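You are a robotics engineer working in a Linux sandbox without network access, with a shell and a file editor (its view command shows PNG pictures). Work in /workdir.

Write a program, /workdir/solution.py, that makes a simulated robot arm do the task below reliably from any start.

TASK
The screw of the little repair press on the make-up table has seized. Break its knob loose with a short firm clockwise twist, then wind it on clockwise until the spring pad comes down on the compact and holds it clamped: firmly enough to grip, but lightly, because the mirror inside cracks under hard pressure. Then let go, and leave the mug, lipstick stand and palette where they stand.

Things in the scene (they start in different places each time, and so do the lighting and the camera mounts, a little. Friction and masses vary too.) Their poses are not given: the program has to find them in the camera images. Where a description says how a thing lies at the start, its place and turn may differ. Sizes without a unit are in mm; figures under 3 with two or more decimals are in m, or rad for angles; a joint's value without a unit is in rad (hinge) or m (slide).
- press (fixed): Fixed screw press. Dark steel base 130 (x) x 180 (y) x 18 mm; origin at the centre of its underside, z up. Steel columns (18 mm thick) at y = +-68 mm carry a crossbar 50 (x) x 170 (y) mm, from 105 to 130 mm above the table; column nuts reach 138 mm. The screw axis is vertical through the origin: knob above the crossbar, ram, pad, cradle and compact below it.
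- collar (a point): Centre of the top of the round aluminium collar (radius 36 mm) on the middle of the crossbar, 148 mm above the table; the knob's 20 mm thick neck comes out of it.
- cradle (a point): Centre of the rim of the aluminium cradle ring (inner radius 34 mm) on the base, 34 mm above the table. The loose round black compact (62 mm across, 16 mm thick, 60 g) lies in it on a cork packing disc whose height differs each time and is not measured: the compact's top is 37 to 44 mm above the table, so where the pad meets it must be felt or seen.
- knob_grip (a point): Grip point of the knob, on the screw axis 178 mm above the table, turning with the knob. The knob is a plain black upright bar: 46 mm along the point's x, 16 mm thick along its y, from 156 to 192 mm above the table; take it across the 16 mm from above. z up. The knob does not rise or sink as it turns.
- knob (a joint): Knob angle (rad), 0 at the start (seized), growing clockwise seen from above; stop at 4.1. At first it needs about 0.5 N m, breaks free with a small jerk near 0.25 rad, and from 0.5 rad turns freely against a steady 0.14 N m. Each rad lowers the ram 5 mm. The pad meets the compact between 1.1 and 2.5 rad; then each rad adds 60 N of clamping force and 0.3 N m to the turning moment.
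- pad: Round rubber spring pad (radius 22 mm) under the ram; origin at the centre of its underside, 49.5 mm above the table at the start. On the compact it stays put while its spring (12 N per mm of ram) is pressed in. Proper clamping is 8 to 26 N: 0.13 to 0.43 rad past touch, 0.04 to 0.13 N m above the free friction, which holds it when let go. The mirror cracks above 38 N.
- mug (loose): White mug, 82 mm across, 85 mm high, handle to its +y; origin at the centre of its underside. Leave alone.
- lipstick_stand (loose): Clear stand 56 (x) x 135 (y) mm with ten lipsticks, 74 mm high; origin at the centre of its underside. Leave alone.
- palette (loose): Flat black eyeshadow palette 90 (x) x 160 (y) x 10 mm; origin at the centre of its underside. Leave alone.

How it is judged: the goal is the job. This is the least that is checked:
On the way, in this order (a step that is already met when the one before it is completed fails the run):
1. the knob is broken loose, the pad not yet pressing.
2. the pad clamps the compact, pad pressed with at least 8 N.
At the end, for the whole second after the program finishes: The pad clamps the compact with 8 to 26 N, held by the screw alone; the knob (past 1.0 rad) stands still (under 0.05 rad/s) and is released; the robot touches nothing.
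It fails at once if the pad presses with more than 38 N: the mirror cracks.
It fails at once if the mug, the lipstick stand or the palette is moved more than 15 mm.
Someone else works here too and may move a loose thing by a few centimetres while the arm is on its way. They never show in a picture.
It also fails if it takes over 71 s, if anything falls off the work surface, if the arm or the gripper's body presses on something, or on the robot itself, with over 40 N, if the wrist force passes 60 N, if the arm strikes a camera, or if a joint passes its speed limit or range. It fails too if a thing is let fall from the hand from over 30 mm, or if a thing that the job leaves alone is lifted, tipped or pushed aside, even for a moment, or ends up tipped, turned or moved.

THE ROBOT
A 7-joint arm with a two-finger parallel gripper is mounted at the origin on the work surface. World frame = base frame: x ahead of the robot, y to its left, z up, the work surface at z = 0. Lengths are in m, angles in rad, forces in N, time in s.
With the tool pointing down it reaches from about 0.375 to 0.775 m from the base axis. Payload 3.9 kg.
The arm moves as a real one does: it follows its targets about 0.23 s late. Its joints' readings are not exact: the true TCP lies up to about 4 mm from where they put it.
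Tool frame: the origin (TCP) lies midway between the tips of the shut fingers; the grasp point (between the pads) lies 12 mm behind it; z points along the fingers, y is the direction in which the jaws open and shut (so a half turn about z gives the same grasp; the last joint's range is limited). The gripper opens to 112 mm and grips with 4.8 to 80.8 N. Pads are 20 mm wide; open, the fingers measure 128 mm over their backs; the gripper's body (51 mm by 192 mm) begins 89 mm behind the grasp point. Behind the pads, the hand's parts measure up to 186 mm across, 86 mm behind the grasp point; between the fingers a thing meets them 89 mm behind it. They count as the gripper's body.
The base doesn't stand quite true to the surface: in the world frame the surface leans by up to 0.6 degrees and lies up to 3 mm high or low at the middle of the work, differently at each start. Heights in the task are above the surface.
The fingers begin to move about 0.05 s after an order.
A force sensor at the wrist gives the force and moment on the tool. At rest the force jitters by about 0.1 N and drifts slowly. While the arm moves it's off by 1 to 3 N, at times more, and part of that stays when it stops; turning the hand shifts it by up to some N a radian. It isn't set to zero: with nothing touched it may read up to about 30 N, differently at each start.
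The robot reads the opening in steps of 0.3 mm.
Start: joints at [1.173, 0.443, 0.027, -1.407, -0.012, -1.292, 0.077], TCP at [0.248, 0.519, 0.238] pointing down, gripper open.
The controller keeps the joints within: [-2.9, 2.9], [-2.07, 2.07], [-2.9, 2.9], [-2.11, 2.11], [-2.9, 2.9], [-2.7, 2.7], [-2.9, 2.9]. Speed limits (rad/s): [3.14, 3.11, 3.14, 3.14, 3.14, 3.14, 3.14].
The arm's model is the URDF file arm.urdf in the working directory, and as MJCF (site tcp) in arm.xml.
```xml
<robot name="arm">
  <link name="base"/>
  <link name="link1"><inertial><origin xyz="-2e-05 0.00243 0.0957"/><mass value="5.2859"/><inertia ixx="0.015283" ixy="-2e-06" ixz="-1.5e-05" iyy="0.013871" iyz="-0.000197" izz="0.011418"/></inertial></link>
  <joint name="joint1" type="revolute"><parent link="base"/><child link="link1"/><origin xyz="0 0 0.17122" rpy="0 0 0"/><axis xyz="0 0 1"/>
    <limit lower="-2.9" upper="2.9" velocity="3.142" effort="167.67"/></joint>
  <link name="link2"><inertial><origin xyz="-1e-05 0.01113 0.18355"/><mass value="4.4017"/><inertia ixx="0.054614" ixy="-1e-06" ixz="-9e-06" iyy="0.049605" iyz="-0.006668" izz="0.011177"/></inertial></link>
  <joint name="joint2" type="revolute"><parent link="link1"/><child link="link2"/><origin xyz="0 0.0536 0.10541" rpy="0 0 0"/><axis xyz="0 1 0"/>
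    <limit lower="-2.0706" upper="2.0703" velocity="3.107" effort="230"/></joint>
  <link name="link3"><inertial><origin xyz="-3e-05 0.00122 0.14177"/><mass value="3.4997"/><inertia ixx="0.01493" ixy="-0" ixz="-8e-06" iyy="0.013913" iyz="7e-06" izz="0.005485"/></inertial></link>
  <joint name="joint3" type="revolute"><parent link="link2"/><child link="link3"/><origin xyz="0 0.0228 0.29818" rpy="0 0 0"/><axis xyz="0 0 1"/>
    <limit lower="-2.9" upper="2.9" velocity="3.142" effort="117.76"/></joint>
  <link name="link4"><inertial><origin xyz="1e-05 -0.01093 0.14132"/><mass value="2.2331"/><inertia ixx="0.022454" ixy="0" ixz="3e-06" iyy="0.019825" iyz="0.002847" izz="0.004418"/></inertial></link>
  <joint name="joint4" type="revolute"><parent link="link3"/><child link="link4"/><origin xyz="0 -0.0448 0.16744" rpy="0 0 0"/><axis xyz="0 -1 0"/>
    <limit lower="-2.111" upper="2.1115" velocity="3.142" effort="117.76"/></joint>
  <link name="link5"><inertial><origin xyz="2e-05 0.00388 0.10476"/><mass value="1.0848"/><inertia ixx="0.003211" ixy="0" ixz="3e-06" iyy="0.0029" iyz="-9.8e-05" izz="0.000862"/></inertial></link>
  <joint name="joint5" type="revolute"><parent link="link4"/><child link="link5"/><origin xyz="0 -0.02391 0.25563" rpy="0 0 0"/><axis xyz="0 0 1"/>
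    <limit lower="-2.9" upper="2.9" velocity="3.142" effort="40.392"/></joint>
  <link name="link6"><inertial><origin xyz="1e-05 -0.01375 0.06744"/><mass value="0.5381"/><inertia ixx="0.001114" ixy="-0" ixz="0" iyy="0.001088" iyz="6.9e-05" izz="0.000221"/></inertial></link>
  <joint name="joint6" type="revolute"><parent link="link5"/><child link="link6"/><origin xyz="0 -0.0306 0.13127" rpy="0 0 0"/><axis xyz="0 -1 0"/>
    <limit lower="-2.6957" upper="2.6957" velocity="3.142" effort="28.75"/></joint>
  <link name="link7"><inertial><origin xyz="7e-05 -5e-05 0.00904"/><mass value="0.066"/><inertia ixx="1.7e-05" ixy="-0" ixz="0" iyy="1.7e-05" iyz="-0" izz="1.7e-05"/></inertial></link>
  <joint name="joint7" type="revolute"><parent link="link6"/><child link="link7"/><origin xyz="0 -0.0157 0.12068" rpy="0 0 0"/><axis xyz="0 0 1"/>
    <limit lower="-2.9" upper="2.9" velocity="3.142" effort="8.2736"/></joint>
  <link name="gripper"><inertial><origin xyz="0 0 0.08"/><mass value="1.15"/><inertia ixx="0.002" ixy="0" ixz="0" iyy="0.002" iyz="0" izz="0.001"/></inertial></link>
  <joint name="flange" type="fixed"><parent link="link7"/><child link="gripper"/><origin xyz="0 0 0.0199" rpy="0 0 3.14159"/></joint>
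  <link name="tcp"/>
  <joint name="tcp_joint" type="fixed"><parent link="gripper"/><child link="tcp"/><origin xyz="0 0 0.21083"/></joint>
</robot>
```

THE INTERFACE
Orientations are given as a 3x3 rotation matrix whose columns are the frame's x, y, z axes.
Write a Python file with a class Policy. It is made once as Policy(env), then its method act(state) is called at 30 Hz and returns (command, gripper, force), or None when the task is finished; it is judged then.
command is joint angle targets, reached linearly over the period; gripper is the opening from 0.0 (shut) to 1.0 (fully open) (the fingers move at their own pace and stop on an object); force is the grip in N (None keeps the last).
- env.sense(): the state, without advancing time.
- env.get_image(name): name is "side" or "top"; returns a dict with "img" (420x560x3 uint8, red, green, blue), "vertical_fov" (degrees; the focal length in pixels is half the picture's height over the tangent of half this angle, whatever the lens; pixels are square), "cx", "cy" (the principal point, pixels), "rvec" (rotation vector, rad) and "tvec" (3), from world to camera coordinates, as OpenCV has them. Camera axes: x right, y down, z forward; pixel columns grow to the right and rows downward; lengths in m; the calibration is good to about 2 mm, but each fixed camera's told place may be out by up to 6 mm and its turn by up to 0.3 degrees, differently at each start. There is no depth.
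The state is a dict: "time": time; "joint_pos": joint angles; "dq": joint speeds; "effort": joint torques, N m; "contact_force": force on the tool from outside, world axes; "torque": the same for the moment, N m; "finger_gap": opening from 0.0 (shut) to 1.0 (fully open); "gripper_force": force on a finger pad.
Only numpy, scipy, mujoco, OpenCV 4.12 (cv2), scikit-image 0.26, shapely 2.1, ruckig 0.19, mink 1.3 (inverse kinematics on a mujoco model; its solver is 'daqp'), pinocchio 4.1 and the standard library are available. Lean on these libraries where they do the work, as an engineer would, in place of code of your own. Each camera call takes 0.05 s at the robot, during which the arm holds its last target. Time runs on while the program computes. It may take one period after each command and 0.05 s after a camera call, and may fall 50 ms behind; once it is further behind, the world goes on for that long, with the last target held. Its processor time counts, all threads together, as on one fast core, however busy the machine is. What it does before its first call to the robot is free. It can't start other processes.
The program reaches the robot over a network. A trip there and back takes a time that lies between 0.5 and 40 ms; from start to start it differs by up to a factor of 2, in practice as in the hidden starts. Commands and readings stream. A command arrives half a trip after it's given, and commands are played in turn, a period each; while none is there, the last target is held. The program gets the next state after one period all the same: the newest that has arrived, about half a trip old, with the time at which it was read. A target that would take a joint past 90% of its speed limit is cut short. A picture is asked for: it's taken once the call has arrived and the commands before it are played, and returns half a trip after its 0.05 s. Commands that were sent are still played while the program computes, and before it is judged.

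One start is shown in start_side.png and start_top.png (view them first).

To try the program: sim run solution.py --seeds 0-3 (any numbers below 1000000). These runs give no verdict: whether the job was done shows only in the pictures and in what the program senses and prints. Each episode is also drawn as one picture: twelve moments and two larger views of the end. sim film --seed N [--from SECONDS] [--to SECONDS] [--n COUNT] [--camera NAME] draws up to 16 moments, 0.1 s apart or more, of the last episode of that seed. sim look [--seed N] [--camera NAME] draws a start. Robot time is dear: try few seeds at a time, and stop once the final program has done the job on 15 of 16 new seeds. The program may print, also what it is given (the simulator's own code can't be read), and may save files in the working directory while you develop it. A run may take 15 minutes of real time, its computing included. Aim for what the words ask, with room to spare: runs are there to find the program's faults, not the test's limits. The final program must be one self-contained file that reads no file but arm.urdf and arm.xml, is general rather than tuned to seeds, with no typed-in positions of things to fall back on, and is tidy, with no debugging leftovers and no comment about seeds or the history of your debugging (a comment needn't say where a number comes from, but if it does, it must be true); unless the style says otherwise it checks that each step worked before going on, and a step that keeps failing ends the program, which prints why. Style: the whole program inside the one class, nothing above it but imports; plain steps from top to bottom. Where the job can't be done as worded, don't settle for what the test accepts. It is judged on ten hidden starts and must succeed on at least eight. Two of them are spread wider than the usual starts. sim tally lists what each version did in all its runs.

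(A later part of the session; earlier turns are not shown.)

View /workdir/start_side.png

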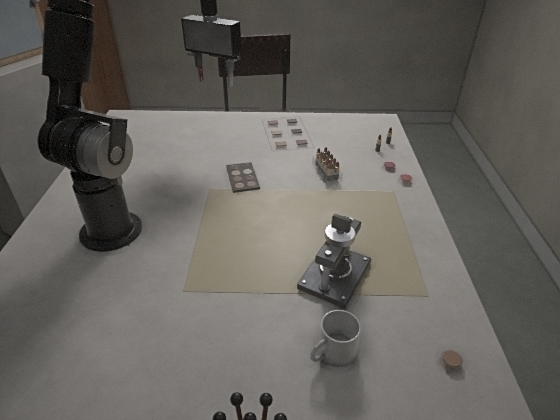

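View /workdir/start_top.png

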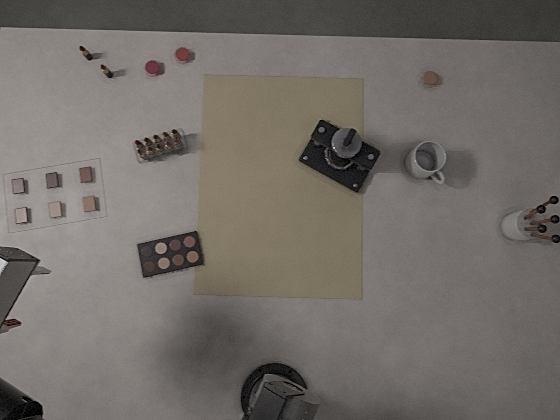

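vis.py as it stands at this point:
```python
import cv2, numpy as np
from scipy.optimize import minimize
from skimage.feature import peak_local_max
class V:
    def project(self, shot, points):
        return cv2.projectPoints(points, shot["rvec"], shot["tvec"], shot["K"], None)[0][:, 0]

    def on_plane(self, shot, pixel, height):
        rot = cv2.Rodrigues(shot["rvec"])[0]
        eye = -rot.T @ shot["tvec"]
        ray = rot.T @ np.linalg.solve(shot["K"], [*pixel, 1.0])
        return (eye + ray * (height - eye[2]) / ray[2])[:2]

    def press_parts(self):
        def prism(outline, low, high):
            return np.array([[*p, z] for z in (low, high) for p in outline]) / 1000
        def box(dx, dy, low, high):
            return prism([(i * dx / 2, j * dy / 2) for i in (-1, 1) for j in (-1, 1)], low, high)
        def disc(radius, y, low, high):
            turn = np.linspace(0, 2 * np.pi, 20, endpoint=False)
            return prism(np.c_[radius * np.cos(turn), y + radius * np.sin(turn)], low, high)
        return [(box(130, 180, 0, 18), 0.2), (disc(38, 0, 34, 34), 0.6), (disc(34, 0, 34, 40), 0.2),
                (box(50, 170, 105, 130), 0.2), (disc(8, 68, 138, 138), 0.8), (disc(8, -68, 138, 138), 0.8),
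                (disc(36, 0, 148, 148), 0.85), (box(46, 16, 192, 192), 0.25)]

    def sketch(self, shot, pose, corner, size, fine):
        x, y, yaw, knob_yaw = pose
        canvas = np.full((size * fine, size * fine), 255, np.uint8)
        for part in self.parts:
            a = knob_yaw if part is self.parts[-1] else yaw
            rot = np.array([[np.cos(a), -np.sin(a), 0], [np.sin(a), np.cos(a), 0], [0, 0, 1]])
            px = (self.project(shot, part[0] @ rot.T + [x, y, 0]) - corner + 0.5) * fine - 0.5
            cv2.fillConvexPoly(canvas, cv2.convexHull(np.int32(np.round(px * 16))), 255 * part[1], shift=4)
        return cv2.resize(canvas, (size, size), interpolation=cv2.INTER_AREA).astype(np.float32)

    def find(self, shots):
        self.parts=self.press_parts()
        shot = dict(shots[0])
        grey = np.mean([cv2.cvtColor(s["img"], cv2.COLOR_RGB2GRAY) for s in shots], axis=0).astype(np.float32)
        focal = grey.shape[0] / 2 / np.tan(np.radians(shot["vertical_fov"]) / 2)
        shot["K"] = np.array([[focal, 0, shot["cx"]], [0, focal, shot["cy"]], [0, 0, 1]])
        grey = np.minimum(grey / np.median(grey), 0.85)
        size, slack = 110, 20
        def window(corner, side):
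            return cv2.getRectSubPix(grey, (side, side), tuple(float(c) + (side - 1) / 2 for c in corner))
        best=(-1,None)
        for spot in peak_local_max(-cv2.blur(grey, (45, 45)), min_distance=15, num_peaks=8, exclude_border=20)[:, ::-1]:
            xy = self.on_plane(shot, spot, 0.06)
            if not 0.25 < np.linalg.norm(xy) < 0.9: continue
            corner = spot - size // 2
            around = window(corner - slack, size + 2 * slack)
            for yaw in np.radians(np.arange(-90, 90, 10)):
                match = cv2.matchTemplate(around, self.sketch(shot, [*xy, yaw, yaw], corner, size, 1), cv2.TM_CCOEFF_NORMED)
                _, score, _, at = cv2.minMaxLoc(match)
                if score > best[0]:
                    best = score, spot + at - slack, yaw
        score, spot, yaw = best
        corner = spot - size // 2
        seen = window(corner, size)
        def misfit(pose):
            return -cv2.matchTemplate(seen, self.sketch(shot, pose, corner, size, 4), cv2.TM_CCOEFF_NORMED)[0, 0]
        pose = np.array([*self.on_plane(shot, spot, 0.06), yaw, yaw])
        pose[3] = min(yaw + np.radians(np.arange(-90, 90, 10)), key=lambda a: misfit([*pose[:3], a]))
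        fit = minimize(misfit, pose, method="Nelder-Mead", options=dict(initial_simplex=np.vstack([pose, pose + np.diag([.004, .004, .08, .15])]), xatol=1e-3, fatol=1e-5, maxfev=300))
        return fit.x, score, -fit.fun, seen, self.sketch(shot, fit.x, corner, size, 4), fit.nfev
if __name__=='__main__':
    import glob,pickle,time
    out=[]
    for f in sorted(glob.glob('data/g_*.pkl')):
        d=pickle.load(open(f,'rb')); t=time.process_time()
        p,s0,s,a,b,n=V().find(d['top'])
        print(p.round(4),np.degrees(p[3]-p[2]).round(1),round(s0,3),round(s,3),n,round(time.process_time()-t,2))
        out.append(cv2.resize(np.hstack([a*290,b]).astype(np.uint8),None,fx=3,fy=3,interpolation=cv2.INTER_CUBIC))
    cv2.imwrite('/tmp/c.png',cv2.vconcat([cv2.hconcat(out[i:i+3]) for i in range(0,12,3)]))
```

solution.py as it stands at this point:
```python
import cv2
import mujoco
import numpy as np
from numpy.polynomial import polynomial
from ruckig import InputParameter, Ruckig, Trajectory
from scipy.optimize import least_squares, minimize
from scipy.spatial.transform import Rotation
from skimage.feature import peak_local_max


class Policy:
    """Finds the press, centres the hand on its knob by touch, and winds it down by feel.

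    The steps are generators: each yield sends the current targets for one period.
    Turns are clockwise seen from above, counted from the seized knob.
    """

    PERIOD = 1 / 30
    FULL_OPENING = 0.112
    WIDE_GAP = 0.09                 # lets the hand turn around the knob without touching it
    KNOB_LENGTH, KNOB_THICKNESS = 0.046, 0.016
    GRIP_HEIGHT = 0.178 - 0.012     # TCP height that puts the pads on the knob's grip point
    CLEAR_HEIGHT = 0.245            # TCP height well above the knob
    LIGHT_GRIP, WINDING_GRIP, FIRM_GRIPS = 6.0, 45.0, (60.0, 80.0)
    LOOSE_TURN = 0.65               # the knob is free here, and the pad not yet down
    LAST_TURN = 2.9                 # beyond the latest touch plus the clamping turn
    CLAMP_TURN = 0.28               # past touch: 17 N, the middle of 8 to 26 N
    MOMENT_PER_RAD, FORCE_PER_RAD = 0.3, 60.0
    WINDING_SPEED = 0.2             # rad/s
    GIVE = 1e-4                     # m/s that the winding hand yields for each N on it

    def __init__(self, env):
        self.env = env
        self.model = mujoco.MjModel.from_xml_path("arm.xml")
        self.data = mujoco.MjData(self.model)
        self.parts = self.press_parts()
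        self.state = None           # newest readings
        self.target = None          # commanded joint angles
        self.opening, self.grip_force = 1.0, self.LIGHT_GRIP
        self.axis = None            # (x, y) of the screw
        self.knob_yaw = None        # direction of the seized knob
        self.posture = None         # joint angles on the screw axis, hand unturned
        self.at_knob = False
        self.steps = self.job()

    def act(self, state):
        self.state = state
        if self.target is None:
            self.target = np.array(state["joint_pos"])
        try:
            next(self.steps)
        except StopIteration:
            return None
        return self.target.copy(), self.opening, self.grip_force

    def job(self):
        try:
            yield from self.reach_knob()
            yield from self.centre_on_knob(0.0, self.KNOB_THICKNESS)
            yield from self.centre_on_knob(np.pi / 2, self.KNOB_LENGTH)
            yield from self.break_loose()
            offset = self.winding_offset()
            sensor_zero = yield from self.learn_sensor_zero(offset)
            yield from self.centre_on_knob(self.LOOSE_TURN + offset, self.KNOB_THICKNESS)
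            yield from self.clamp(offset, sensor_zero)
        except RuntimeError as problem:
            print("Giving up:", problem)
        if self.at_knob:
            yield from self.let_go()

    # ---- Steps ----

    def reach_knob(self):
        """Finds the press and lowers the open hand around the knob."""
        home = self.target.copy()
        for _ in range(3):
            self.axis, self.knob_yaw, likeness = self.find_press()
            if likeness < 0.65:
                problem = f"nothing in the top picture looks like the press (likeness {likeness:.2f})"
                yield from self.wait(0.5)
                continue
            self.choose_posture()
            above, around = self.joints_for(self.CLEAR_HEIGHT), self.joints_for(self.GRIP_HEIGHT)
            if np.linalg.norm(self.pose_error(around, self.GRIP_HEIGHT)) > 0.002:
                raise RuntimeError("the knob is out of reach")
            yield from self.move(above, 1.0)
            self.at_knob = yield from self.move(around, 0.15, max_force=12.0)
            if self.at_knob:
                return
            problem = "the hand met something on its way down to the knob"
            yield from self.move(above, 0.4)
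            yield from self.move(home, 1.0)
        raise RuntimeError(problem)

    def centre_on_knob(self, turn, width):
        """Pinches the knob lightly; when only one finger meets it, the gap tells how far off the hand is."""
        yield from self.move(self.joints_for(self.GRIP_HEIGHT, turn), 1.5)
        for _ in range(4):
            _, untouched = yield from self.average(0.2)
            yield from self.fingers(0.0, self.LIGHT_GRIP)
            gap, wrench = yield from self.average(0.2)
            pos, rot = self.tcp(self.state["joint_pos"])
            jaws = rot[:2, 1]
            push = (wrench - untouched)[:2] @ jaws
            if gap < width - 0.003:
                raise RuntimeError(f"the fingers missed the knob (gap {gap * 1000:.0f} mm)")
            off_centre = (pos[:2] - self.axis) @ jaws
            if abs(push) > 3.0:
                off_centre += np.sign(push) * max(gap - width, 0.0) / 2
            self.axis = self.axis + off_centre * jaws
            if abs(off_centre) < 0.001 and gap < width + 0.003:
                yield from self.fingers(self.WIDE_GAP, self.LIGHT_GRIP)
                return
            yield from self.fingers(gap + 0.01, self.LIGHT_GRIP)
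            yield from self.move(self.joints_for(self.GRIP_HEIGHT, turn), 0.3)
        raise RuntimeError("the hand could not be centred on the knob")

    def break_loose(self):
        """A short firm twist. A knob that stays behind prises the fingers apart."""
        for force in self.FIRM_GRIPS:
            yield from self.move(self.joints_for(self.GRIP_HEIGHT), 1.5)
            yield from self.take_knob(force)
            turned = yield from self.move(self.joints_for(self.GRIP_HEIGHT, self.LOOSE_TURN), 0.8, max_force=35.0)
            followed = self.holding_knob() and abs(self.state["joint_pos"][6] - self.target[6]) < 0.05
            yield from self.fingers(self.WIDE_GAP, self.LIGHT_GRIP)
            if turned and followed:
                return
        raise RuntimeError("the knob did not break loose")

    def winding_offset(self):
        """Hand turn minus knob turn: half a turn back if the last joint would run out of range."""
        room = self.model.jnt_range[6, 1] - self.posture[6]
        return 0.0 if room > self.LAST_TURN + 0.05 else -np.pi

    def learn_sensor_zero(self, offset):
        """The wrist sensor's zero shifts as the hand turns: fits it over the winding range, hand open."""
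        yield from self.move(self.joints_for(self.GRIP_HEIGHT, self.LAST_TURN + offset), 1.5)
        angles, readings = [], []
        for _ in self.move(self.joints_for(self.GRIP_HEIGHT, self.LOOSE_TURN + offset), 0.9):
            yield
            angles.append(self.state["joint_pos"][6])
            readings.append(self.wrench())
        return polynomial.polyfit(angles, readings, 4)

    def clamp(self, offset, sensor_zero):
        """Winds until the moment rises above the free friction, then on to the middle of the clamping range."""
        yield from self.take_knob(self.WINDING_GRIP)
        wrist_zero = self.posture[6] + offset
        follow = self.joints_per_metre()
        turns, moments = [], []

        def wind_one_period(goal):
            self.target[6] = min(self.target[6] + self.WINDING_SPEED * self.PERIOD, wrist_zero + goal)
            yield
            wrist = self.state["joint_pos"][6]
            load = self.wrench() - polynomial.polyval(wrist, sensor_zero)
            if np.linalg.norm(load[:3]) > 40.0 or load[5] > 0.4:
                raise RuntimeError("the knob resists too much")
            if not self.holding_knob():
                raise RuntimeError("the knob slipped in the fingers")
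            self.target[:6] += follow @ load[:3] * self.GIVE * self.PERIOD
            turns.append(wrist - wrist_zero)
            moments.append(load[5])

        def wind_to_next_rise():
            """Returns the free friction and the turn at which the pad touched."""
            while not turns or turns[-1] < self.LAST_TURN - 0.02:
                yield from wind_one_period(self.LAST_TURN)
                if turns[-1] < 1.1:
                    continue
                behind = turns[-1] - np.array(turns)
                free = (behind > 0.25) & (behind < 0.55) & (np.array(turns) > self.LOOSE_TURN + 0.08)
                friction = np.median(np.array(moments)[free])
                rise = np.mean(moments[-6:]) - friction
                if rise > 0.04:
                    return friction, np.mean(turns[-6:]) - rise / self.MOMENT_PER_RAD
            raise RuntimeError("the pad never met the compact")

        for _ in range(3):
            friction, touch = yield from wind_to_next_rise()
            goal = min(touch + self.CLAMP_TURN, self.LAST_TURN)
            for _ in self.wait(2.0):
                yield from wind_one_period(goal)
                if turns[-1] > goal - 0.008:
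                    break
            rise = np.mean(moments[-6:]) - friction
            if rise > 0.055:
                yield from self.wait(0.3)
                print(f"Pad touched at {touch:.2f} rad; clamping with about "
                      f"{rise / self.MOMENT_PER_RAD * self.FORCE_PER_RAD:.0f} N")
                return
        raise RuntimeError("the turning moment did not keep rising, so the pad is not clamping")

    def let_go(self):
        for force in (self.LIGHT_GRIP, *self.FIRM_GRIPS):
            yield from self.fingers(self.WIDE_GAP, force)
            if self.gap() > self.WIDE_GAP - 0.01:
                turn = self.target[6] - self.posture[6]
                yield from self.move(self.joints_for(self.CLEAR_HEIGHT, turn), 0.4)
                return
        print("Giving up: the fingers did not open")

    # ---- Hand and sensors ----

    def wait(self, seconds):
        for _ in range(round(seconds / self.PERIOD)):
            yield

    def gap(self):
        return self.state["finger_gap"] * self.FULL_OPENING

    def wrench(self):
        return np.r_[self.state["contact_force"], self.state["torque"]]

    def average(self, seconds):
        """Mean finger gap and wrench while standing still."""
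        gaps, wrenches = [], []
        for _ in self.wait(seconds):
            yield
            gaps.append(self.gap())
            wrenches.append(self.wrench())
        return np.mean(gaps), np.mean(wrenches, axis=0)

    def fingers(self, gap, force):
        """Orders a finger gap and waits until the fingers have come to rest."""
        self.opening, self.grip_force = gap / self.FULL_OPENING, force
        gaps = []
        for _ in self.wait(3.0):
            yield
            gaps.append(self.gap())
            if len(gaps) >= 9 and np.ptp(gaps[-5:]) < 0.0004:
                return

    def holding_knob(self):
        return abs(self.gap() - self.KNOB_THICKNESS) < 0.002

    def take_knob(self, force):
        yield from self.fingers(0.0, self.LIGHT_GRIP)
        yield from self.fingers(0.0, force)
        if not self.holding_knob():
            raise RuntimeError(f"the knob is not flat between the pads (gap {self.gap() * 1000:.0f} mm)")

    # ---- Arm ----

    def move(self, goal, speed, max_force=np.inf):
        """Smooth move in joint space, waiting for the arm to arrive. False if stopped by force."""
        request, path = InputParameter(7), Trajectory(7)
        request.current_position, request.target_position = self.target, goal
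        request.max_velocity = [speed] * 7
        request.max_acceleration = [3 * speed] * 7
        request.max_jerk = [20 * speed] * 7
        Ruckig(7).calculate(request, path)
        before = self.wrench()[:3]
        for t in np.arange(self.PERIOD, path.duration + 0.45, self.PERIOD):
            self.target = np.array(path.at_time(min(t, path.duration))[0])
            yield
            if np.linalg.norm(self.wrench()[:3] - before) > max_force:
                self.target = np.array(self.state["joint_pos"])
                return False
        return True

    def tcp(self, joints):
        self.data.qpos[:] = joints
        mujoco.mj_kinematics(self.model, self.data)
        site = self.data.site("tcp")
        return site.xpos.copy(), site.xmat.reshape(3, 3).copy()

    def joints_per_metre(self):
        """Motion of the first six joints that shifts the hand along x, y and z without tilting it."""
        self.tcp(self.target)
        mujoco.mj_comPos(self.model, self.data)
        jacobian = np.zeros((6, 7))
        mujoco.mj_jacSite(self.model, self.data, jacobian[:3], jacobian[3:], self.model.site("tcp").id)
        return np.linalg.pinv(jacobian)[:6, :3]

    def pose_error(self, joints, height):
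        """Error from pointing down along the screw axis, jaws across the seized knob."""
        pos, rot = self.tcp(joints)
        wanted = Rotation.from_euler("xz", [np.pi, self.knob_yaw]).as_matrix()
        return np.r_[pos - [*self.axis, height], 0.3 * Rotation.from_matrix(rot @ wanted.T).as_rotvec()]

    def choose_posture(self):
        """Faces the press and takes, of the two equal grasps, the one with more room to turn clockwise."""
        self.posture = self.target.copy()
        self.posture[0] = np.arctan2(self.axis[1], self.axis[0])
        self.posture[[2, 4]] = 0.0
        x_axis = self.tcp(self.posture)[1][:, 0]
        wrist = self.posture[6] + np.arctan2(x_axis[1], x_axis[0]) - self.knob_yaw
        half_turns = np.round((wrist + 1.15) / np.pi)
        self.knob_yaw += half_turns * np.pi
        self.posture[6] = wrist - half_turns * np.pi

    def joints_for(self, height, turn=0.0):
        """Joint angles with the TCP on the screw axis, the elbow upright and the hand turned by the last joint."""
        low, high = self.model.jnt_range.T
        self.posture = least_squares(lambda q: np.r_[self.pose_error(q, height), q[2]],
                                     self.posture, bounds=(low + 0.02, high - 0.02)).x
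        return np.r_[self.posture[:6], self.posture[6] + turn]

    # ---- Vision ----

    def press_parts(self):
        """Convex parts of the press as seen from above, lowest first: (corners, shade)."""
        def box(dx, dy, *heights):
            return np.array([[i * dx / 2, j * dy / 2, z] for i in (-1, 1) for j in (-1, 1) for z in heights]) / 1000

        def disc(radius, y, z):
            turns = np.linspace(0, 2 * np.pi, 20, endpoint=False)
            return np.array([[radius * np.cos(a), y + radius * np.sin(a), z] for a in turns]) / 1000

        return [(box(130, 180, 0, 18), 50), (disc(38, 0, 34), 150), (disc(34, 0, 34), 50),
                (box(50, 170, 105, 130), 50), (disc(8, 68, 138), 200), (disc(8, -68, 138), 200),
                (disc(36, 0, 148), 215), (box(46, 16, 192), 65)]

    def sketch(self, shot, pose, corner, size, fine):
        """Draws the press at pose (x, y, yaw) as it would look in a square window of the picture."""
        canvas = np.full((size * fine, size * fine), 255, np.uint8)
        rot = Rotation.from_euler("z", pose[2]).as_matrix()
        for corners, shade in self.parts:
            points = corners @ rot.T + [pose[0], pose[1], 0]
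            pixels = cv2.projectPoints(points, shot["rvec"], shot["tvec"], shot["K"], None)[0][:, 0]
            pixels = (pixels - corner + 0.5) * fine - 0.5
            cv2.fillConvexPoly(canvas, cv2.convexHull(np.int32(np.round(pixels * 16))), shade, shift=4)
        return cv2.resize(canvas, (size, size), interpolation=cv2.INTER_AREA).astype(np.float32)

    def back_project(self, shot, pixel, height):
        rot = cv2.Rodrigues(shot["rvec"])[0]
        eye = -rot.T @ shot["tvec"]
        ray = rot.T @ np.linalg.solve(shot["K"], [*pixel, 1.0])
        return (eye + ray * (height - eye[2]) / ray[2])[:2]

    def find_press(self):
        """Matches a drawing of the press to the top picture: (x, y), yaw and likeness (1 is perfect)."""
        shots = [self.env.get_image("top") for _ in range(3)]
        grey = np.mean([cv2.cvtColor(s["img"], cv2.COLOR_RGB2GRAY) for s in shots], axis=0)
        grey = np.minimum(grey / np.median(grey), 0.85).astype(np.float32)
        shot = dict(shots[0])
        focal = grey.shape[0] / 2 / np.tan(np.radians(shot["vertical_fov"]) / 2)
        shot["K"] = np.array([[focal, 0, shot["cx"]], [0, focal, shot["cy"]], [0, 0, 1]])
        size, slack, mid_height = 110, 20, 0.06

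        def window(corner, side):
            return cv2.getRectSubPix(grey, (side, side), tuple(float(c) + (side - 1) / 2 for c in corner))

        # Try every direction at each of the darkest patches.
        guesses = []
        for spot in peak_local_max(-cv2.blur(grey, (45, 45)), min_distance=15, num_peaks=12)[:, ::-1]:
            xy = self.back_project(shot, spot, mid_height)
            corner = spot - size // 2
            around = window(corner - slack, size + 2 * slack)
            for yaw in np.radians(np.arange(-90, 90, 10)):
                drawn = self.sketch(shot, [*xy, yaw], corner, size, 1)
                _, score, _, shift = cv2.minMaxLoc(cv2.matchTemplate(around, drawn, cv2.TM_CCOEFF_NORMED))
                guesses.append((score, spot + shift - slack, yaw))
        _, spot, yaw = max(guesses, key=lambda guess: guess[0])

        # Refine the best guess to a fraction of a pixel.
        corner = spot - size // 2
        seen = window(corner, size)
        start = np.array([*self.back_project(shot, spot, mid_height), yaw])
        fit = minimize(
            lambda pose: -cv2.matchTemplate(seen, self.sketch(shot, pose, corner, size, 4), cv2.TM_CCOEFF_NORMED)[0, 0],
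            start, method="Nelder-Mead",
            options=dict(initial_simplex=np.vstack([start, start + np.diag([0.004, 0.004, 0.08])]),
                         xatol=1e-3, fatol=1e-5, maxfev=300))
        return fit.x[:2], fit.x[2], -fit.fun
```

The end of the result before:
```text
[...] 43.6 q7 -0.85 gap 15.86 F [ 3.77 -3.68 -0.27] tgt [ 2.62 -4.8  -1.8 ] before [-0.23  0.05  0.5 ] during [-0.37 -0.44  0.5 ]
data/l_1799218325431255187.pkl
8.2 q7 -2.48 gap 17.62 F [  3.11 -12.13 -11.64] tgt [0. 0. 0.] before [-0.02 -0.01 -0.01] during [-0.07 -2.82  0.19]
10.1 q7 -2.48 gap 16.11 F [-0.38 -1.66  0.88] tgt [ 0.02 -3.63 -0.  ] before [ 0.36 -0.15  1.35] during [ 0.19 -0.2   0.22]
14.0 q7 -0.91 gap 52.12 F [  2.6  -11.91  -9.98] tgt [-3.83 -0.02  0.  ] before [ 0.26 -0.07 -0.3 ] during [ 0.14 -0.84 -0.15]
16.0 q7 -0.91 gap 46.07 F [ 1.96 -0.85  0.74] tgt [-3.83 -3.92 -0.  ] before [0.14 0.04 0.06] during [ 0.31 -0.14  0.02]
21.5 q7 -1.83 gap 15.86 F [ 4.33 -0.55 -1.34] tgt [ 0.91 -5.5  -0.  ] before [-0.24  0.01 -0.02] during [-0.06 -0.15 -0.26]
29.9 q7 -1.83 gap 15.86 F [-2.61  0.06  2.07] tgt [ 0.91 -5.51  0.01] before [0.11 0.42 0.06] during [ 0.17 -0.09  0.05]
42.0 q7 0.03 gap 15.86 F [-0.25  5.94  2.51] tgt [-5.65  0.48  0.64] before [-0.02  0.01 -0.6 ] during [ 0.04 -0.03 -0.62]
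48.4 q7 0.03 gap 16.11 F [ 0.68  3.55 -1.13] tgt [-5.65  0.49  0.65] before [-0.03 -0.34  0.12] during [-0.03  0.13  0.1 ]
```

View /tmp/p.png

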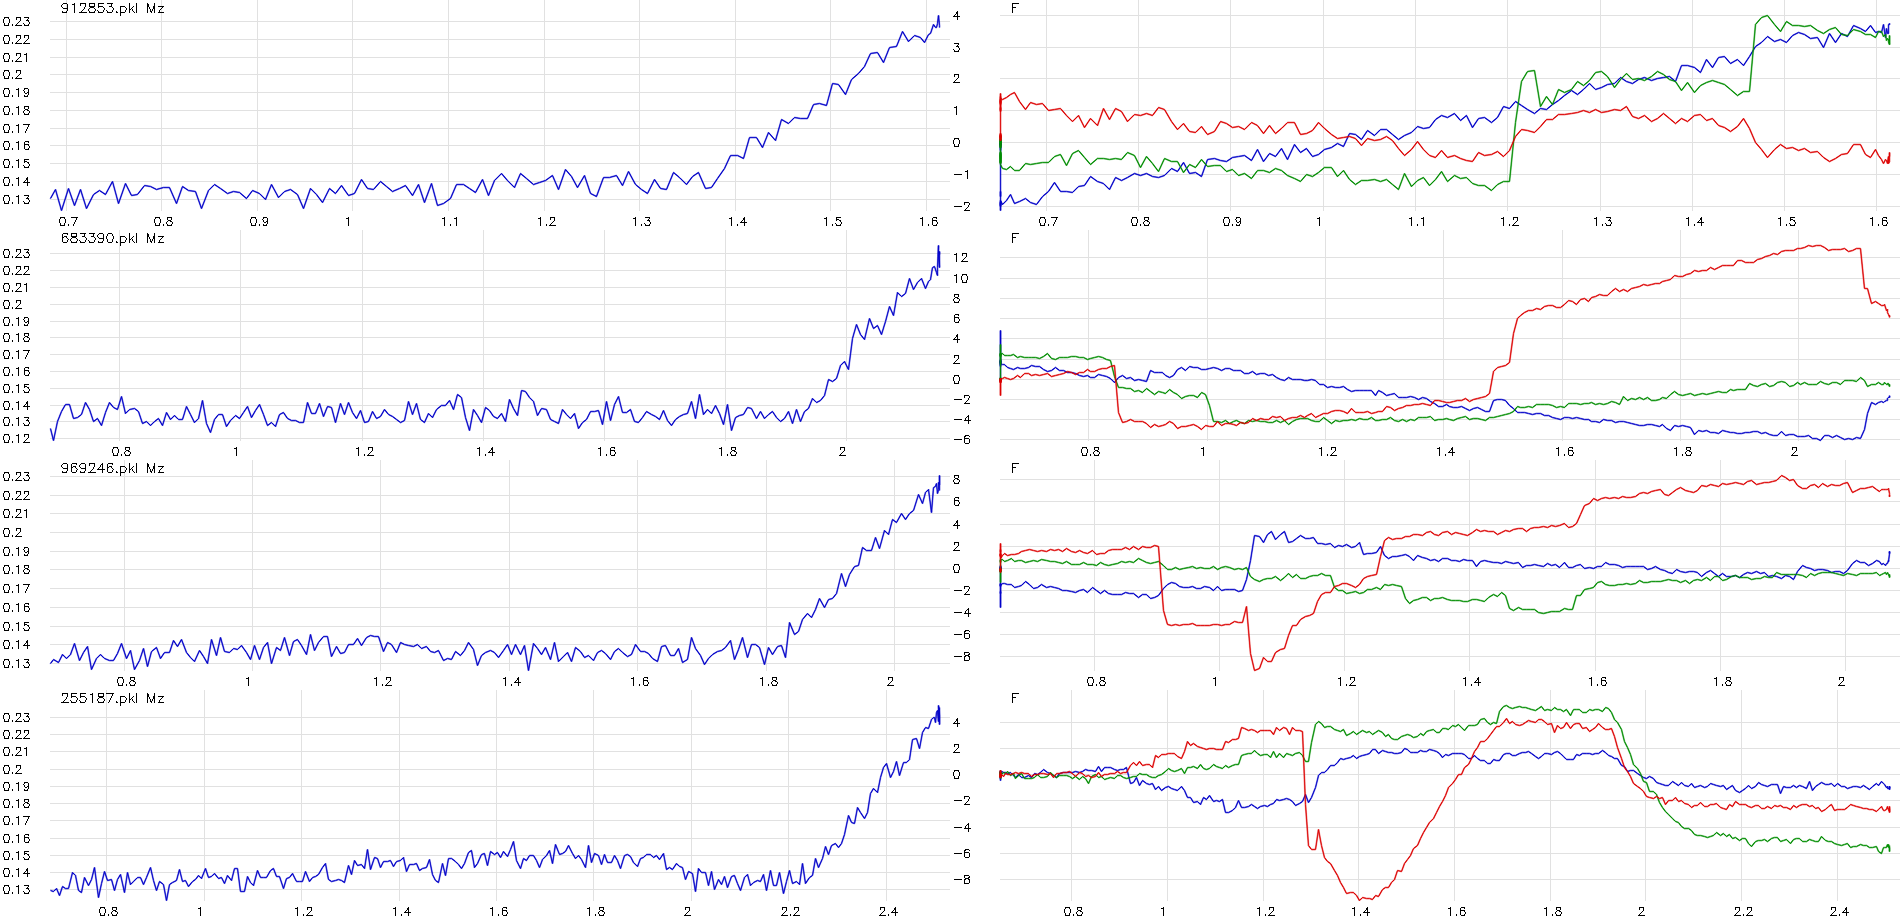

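```bash
cd /workdir; python3 - <<'E'
s=open('solution.py').read()
a=s.index("    def winding_offset"); b=s.index("    def let_go")
s=s[:a]+'''    def winding_offset(self):
        """Hand turn minus knob turn: half a turn back if the last joint would run out of range."""
        room = self.model.jnt_range[6, 1] - self.posture[6]
        return 0.0 if room > self.LAST_TURN + 0.05 else -np.pi

    def learn_sensor_zero(self, offset):
        """The wrist sensor's zero shifts as the hand turns: fits it over the winding range, hand open."""
        yield from self.move(self.joints_for(self.GRIP_HEIGHT, self.LAST_TURN + offset), 1.5)
        angles, readings = [], []
        for _ in self.move(self.joints_for(self.GRIP_HEIGHT, self.LOOSE_TURN + offset), 0.9):
            yield
            angles.append(self.state["joint_pos"][6])
            readings.append(self.wrench())
        self.sensor_zero = polynomial.polyfit(angles, readings, 4)

    def clamp(self, offset):
        """Winds until the pad is felt, then on to the middle of the clamping range."""
        yield from self.take_knob(self.WINDING_GRIP)
        self.wrist_zero = self.posture[6] + offset
        for _ in range(3):
            friction, touch = yield from self.feel_for_pad()
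            goal = min(touch + self.CLAMP_TURN, self.LAST_TURN)
            for _ in self.wait(2.0):
                yield from self.wind_one_period(goal)
                if self.turns[-1] > goal - 0.008:
                    break
            rise = np.mean(self.moments[-6:]) - friction
            if rise > 0.13:
                raise RuntimeError(f"the pad presses too hard ({rise:.3f} N m above the free friction)")
            if rise > 0.055:
                yield from self.wait(0.3)
                print(f"Clamped: pad felt at {touch:.2f} rad, stopped at {self.turns[-1]:.2f} rad, "
                      f"{rise:.3f} N m above a free friction of {friction:.3f} N m")
                return
        raise RuntimeError("the turning moment did not keep rising, so the pad is not clamping")

    def feel_for_pad(self):
        """Winds until the moment rises; returns the free friction and the turn at which the rise began."""
        while not self.turns or self.turns[-1] < self.LAST_TURN - 0.02:
            yield from self.wind_one_period(self.LAST_TURN)
            turns, moments = np.array(self.turns), np.array(self.moments)
            if turns[-1] < self.EARLIEST_TOUCH:
                continue
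            behind = turns[-1] - turns
            free = (behind > 0.25) & (behind < 0.55) & (turns > self.LOOSE_TURN + 0.08)
            friction = np.median(moments[free])
            rise = moments[-6:].mean() - friction
            if rise > 0.04:
                return friction, turns[-6:].mean() - rise / self.MOMENT_PER_RAD
        raise RuntimeError("the pad never met the compact")

    def wind_one_period(self, goal):
        """Turns a little towards the goal, yields to the force on the hand, and records the moment."""
        self.target[6] = min(self.target[6] + self.WINDING_SPEED * self.PERIOD, self.wrist_zero + goal)
        yield
        wrist = self.state["joint_pos"][6]
        load = self.wrench() - polynomial.polyval(wrist, self.sensor_zero)
        if np.linalg.norm(load[:3]) > 40.0 or load[5] > 0.32:
            raise RuntimeError("the knob resists too much")
        if not self.holding_knob():
            raise RuntimeError("the knob slipped in the fingers")
        self.target[:6] += self.joints_per_metre() @ load[:3] * self.GIVE * self.PERIOD
        self.turns.append(wrist - self.wrist_zero)
        self.moments.append(load[5])

'''+s[b:]
def rep(a,b):
    global s
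    assert a in s,a
    s=s.replace(a,b)
rep("sensor_zero = yield from self.learn","yield from self.learn")
rep("self.clamp(offset, sensor_zero)","self.clamp(offset)")
rep("    MOMENT_PER_RAD, FORCE_PER_RAD = 0.3, 60.0\n","    MOMENT_PER_RAD = 0.3            # rise of the turning moment past touch\n")
rep("    LAST_TURN = 2.9 ","    EARLIEST_TOUCH = 1.1\n    LAST_TURN = 2.9 ")
rep("        self.at_knob = False\n","""        self.at_knob = False
        self.sensor_zero = None     # polynomials in the last joint's angle
        self.wrist_zero = None      # last joint's angle minus the knob's, while winding
        self.turns, self.moments = [], []
""")
rep("""        # Try every direction at each of the darkest patches.
        guesses = []
        for spot in peak_local_max(-cv2.blur(grey, (45, 45)), min_distance=15, num_peaks=12)[:, ::-1]:
""","""        # Try every direction at each of the darkest patches in or near the arm's reach.
        spots = peak_local_max(-cv2.blur(grey, (45, 45)), min_distance=15)[:, ::-1]
        spots = [s for s in spots if 0.25 < np.linalg.norm(self.back_project(shot, s, mid_height)) < 0.9]
        if not spots:
            return None, None, 0.0
        guesses = []
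        for spot in spots[:10]:
""")
rep("    def let_go(self):\n",'    def let_go(self):\n        """Opens the fingers and lifts the hand clear."""\n')
open('solution.py','w').write(s)
E
time (for s in $(seq 1000 1059); do sim look --seed $s --camera top >/dev/null; done); ls pics | tail -3
cat > vt.py <<'E'
import glob,pickle,cv2,numpy as np,time
from solution import Policy
d=pickle.load(open(sorted(glob.glob('data/g_*'))[0],'rb'))['top'][0]
class E:
    def get_image(s,n): return dict(d,img=s.img)
e=E();p=Policy(e);out=[];S=[];N=[]
for f in sorted(glob.glob('pics/look_10[0-9][0-9]*')):
    e.img=cv2.imread(f)[...,::-1].copy(); assert e.img.shape==(420,560,3),e.img.shape
    xy,yaw,s=p.find_press();S.append(s)
    fo=210/np.tan(np.radians(d['vertical_fov'])/2);K=np.array([[fo,0,d['cx']],[0,fo,d['cy']],[0,0,1]])
    u=.023*np.array([np.cos(yaw),np.sin(yaw)])
    px=cv2.projectPoints(np.array([[*(xy+u),.192],[*(xy-u),.192],[*xy,.06]]),d['rvec'],d['tvec'],K,None)[0][:,0]
    c=px[2].round().astype(int)-55
    im=cv2.resize(e.img[c[1]:c[1]+110,c[0]:c[0]+110,::-1],None,fx=2,fy=2,interpolation=cv2.INTER_CUBIC)
    a=np.int32((px-c)*2+1);cv2.line(im,tuple(a[0]),tuple(a[1]),(0,0,255),1,cv2.LINE_AA);cv2.putText(im,'%.2f r%.2f'%(s,np.linalg.norm(xy)),(2,14),0,.5,(0,255,255));out.append(im)
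    e.img[c[1]:c[1]+110,c[0]:c[0]+110]=np.median(e.img,axis=(0,1));N.append(p.find_press()[2])
print(np.sort(S).round(2),'\nwithout press',np.sort(N).round(2))
cv2.imwrite('/tmp/c.png',cv2.vconcat([cv2.hconcat(out[i:i+10]) for i in range(0,60,10)]))
E
python3 vt.py
```

View /tmp/c.png

```text
look_7.png
look_8.png
look_9.png
[] 
without press []

real	1m21.277s
user	0m1.575s
sys	0m0.381s
Traceback (most recent call last):
  File "/workdir/vt.py", line 18, in <module>
    cv2.imwrite('/tmp/c.png',cv2.vconcat([cv2.hconcat(out[i:i+10]) for i in range(0,60,10)]))
    ~~~~~~~~~~~^^^^^^^^^^^^^^^^^^^^^^^^^^^^^^^^^^^^^^^^^^^^^^^^^^^^^^^^^^^^^^^^^^^^^^^^^^^^^^
cv2.error: OpenCV(4.12.0) /io/opencv/modules/imgcodecs/src/loadsave.cpp:1146: error: (-215:Assertion failed) !_img.empty() in function 'imwrite'
```

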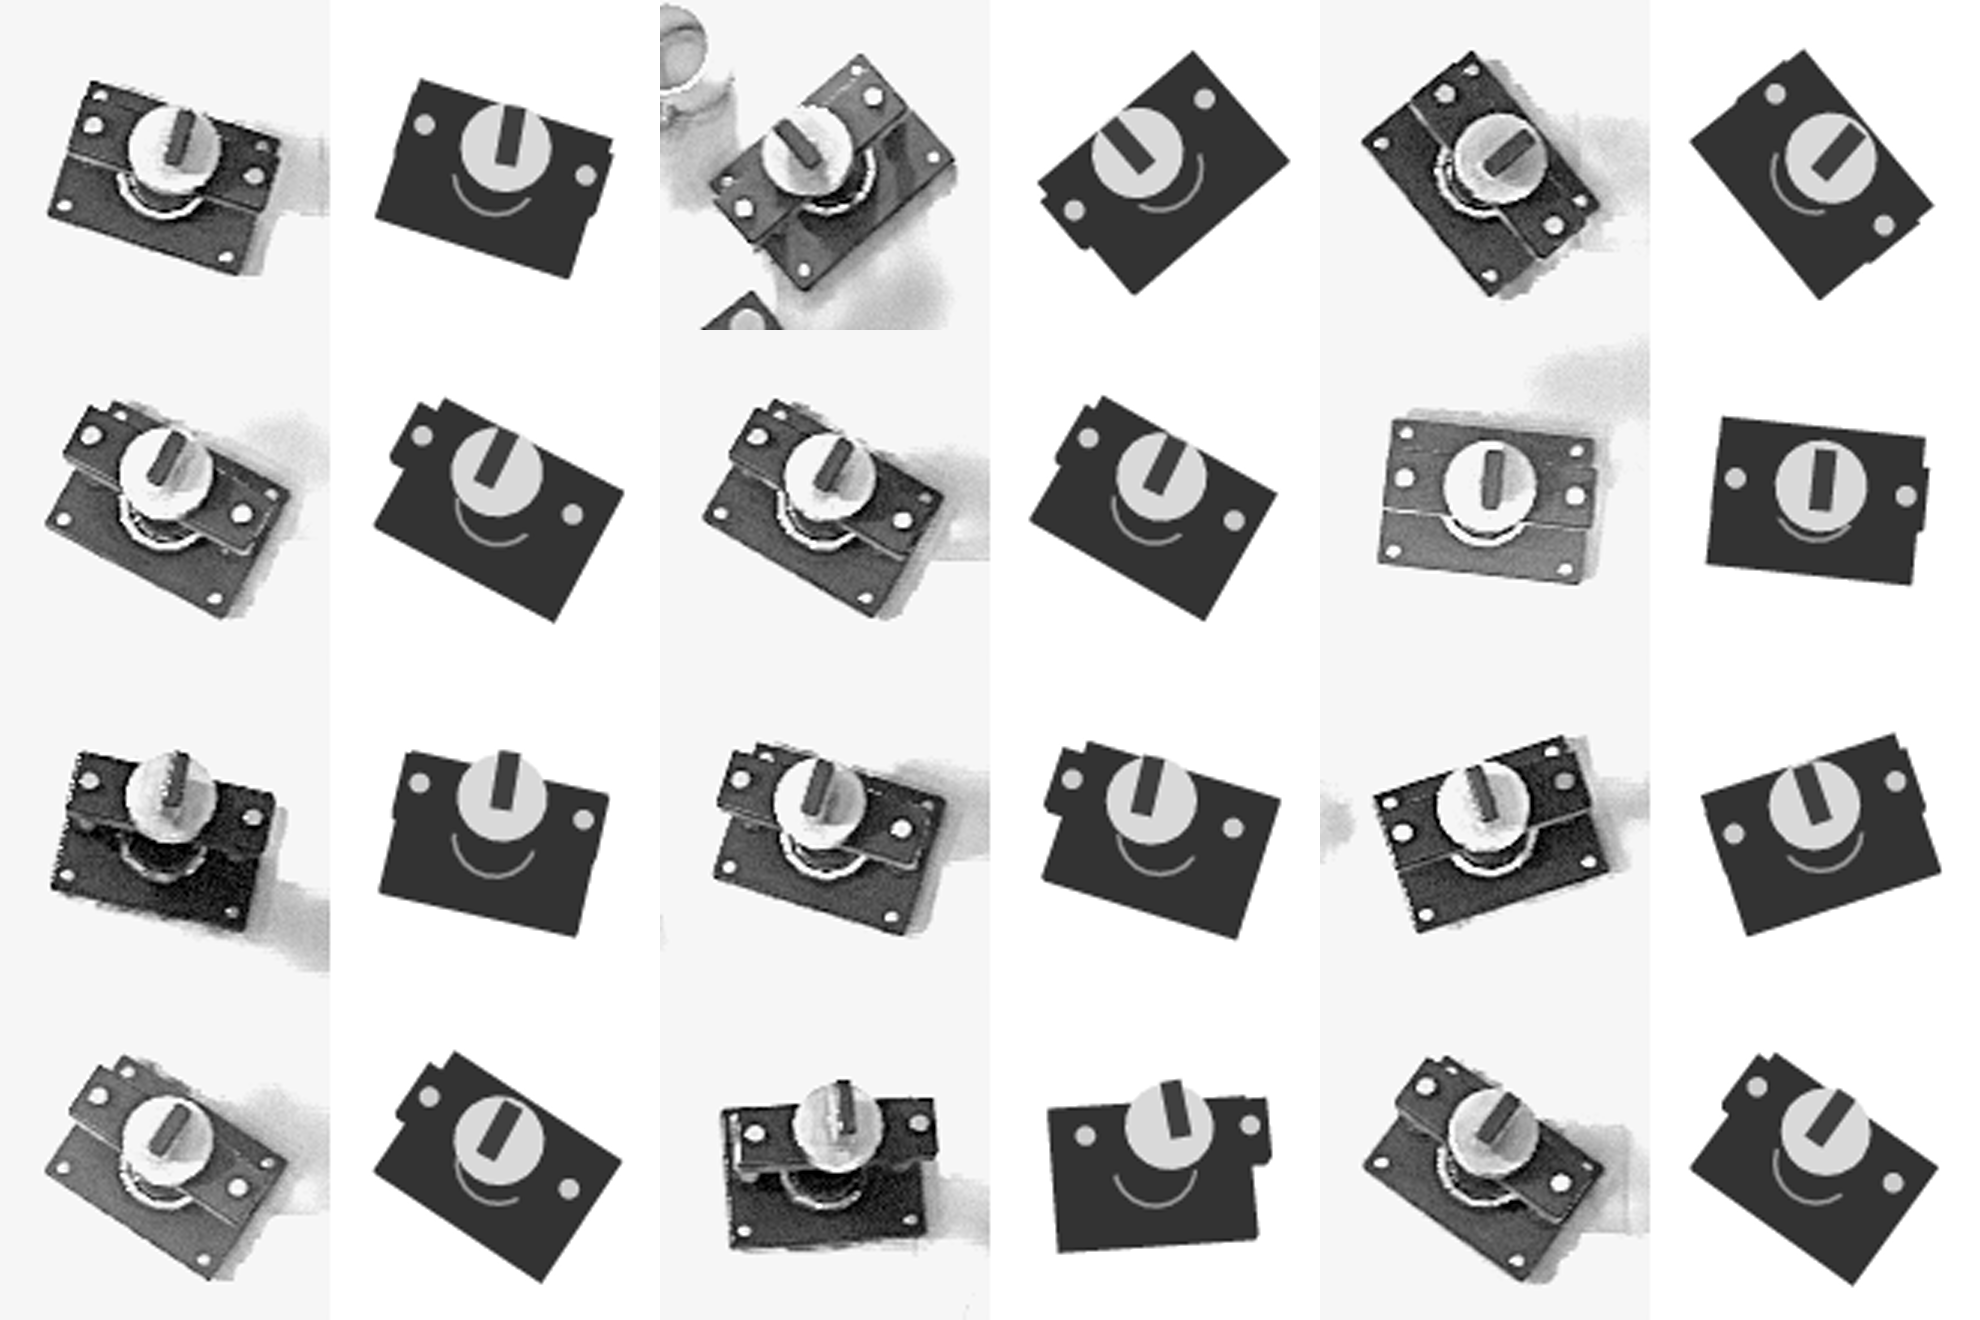

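```bash
cd /workdir; ls pics/look* | wc -l; sed -i "s|sorted(glob.glob('pics/look_10\[0-9\]\[0-9\]\*'))|sorted(glob.glob('pics/look_*'),key=lambda f:int(f[10:-4]))[-60:]|" vt.py; python3 vt.py
```

View /tmp/c.png

```text
63
[0.75 0.77 0.78 0.84 0.84 0.85 0.86 0.86 0.88 0.88 0.9  0.9  0.9  0.9
 0.9  0.91 0.91 0.91 0.91 0.91 0.91 0.91 0.91 0.91 0.92 0.92 0.92 0.92
 0.92 0.92 0.92 0.92 0.92 0.92 0.92 0.92 0.93 0.93 0.93 0.93 0.93 0.93
 0.93 0.93 0.93 0.93 0.93 0.93 0.93 0.93 0.94 0.94 0.94 0.94 0.94 0.94
 0.94 0.94 0.94 0.95] 
without press [0.45 0.48 0.48 0.5  0.51 0.51 0.52 0.52 0.52 0.53 0.53 0.53 0.53 0.53
 0.53 0.54 0.54 0.54 0.54 0.54 0.55 0.55 0.55 0.55 0.56 0.56 0.56 0.56
 0.56 0.56 0.56 0.56 0.57 0.57 0.57 0.57 0.57 0.58 0.58 0.58 0.58 0.58
 0.58 0.59 0.59 0.59 0.59 0.61 0.61 0.62 0.62 0.62 0.62 0.62 0.62 0.63
 0.64 0.67 0.7  0.71]
```

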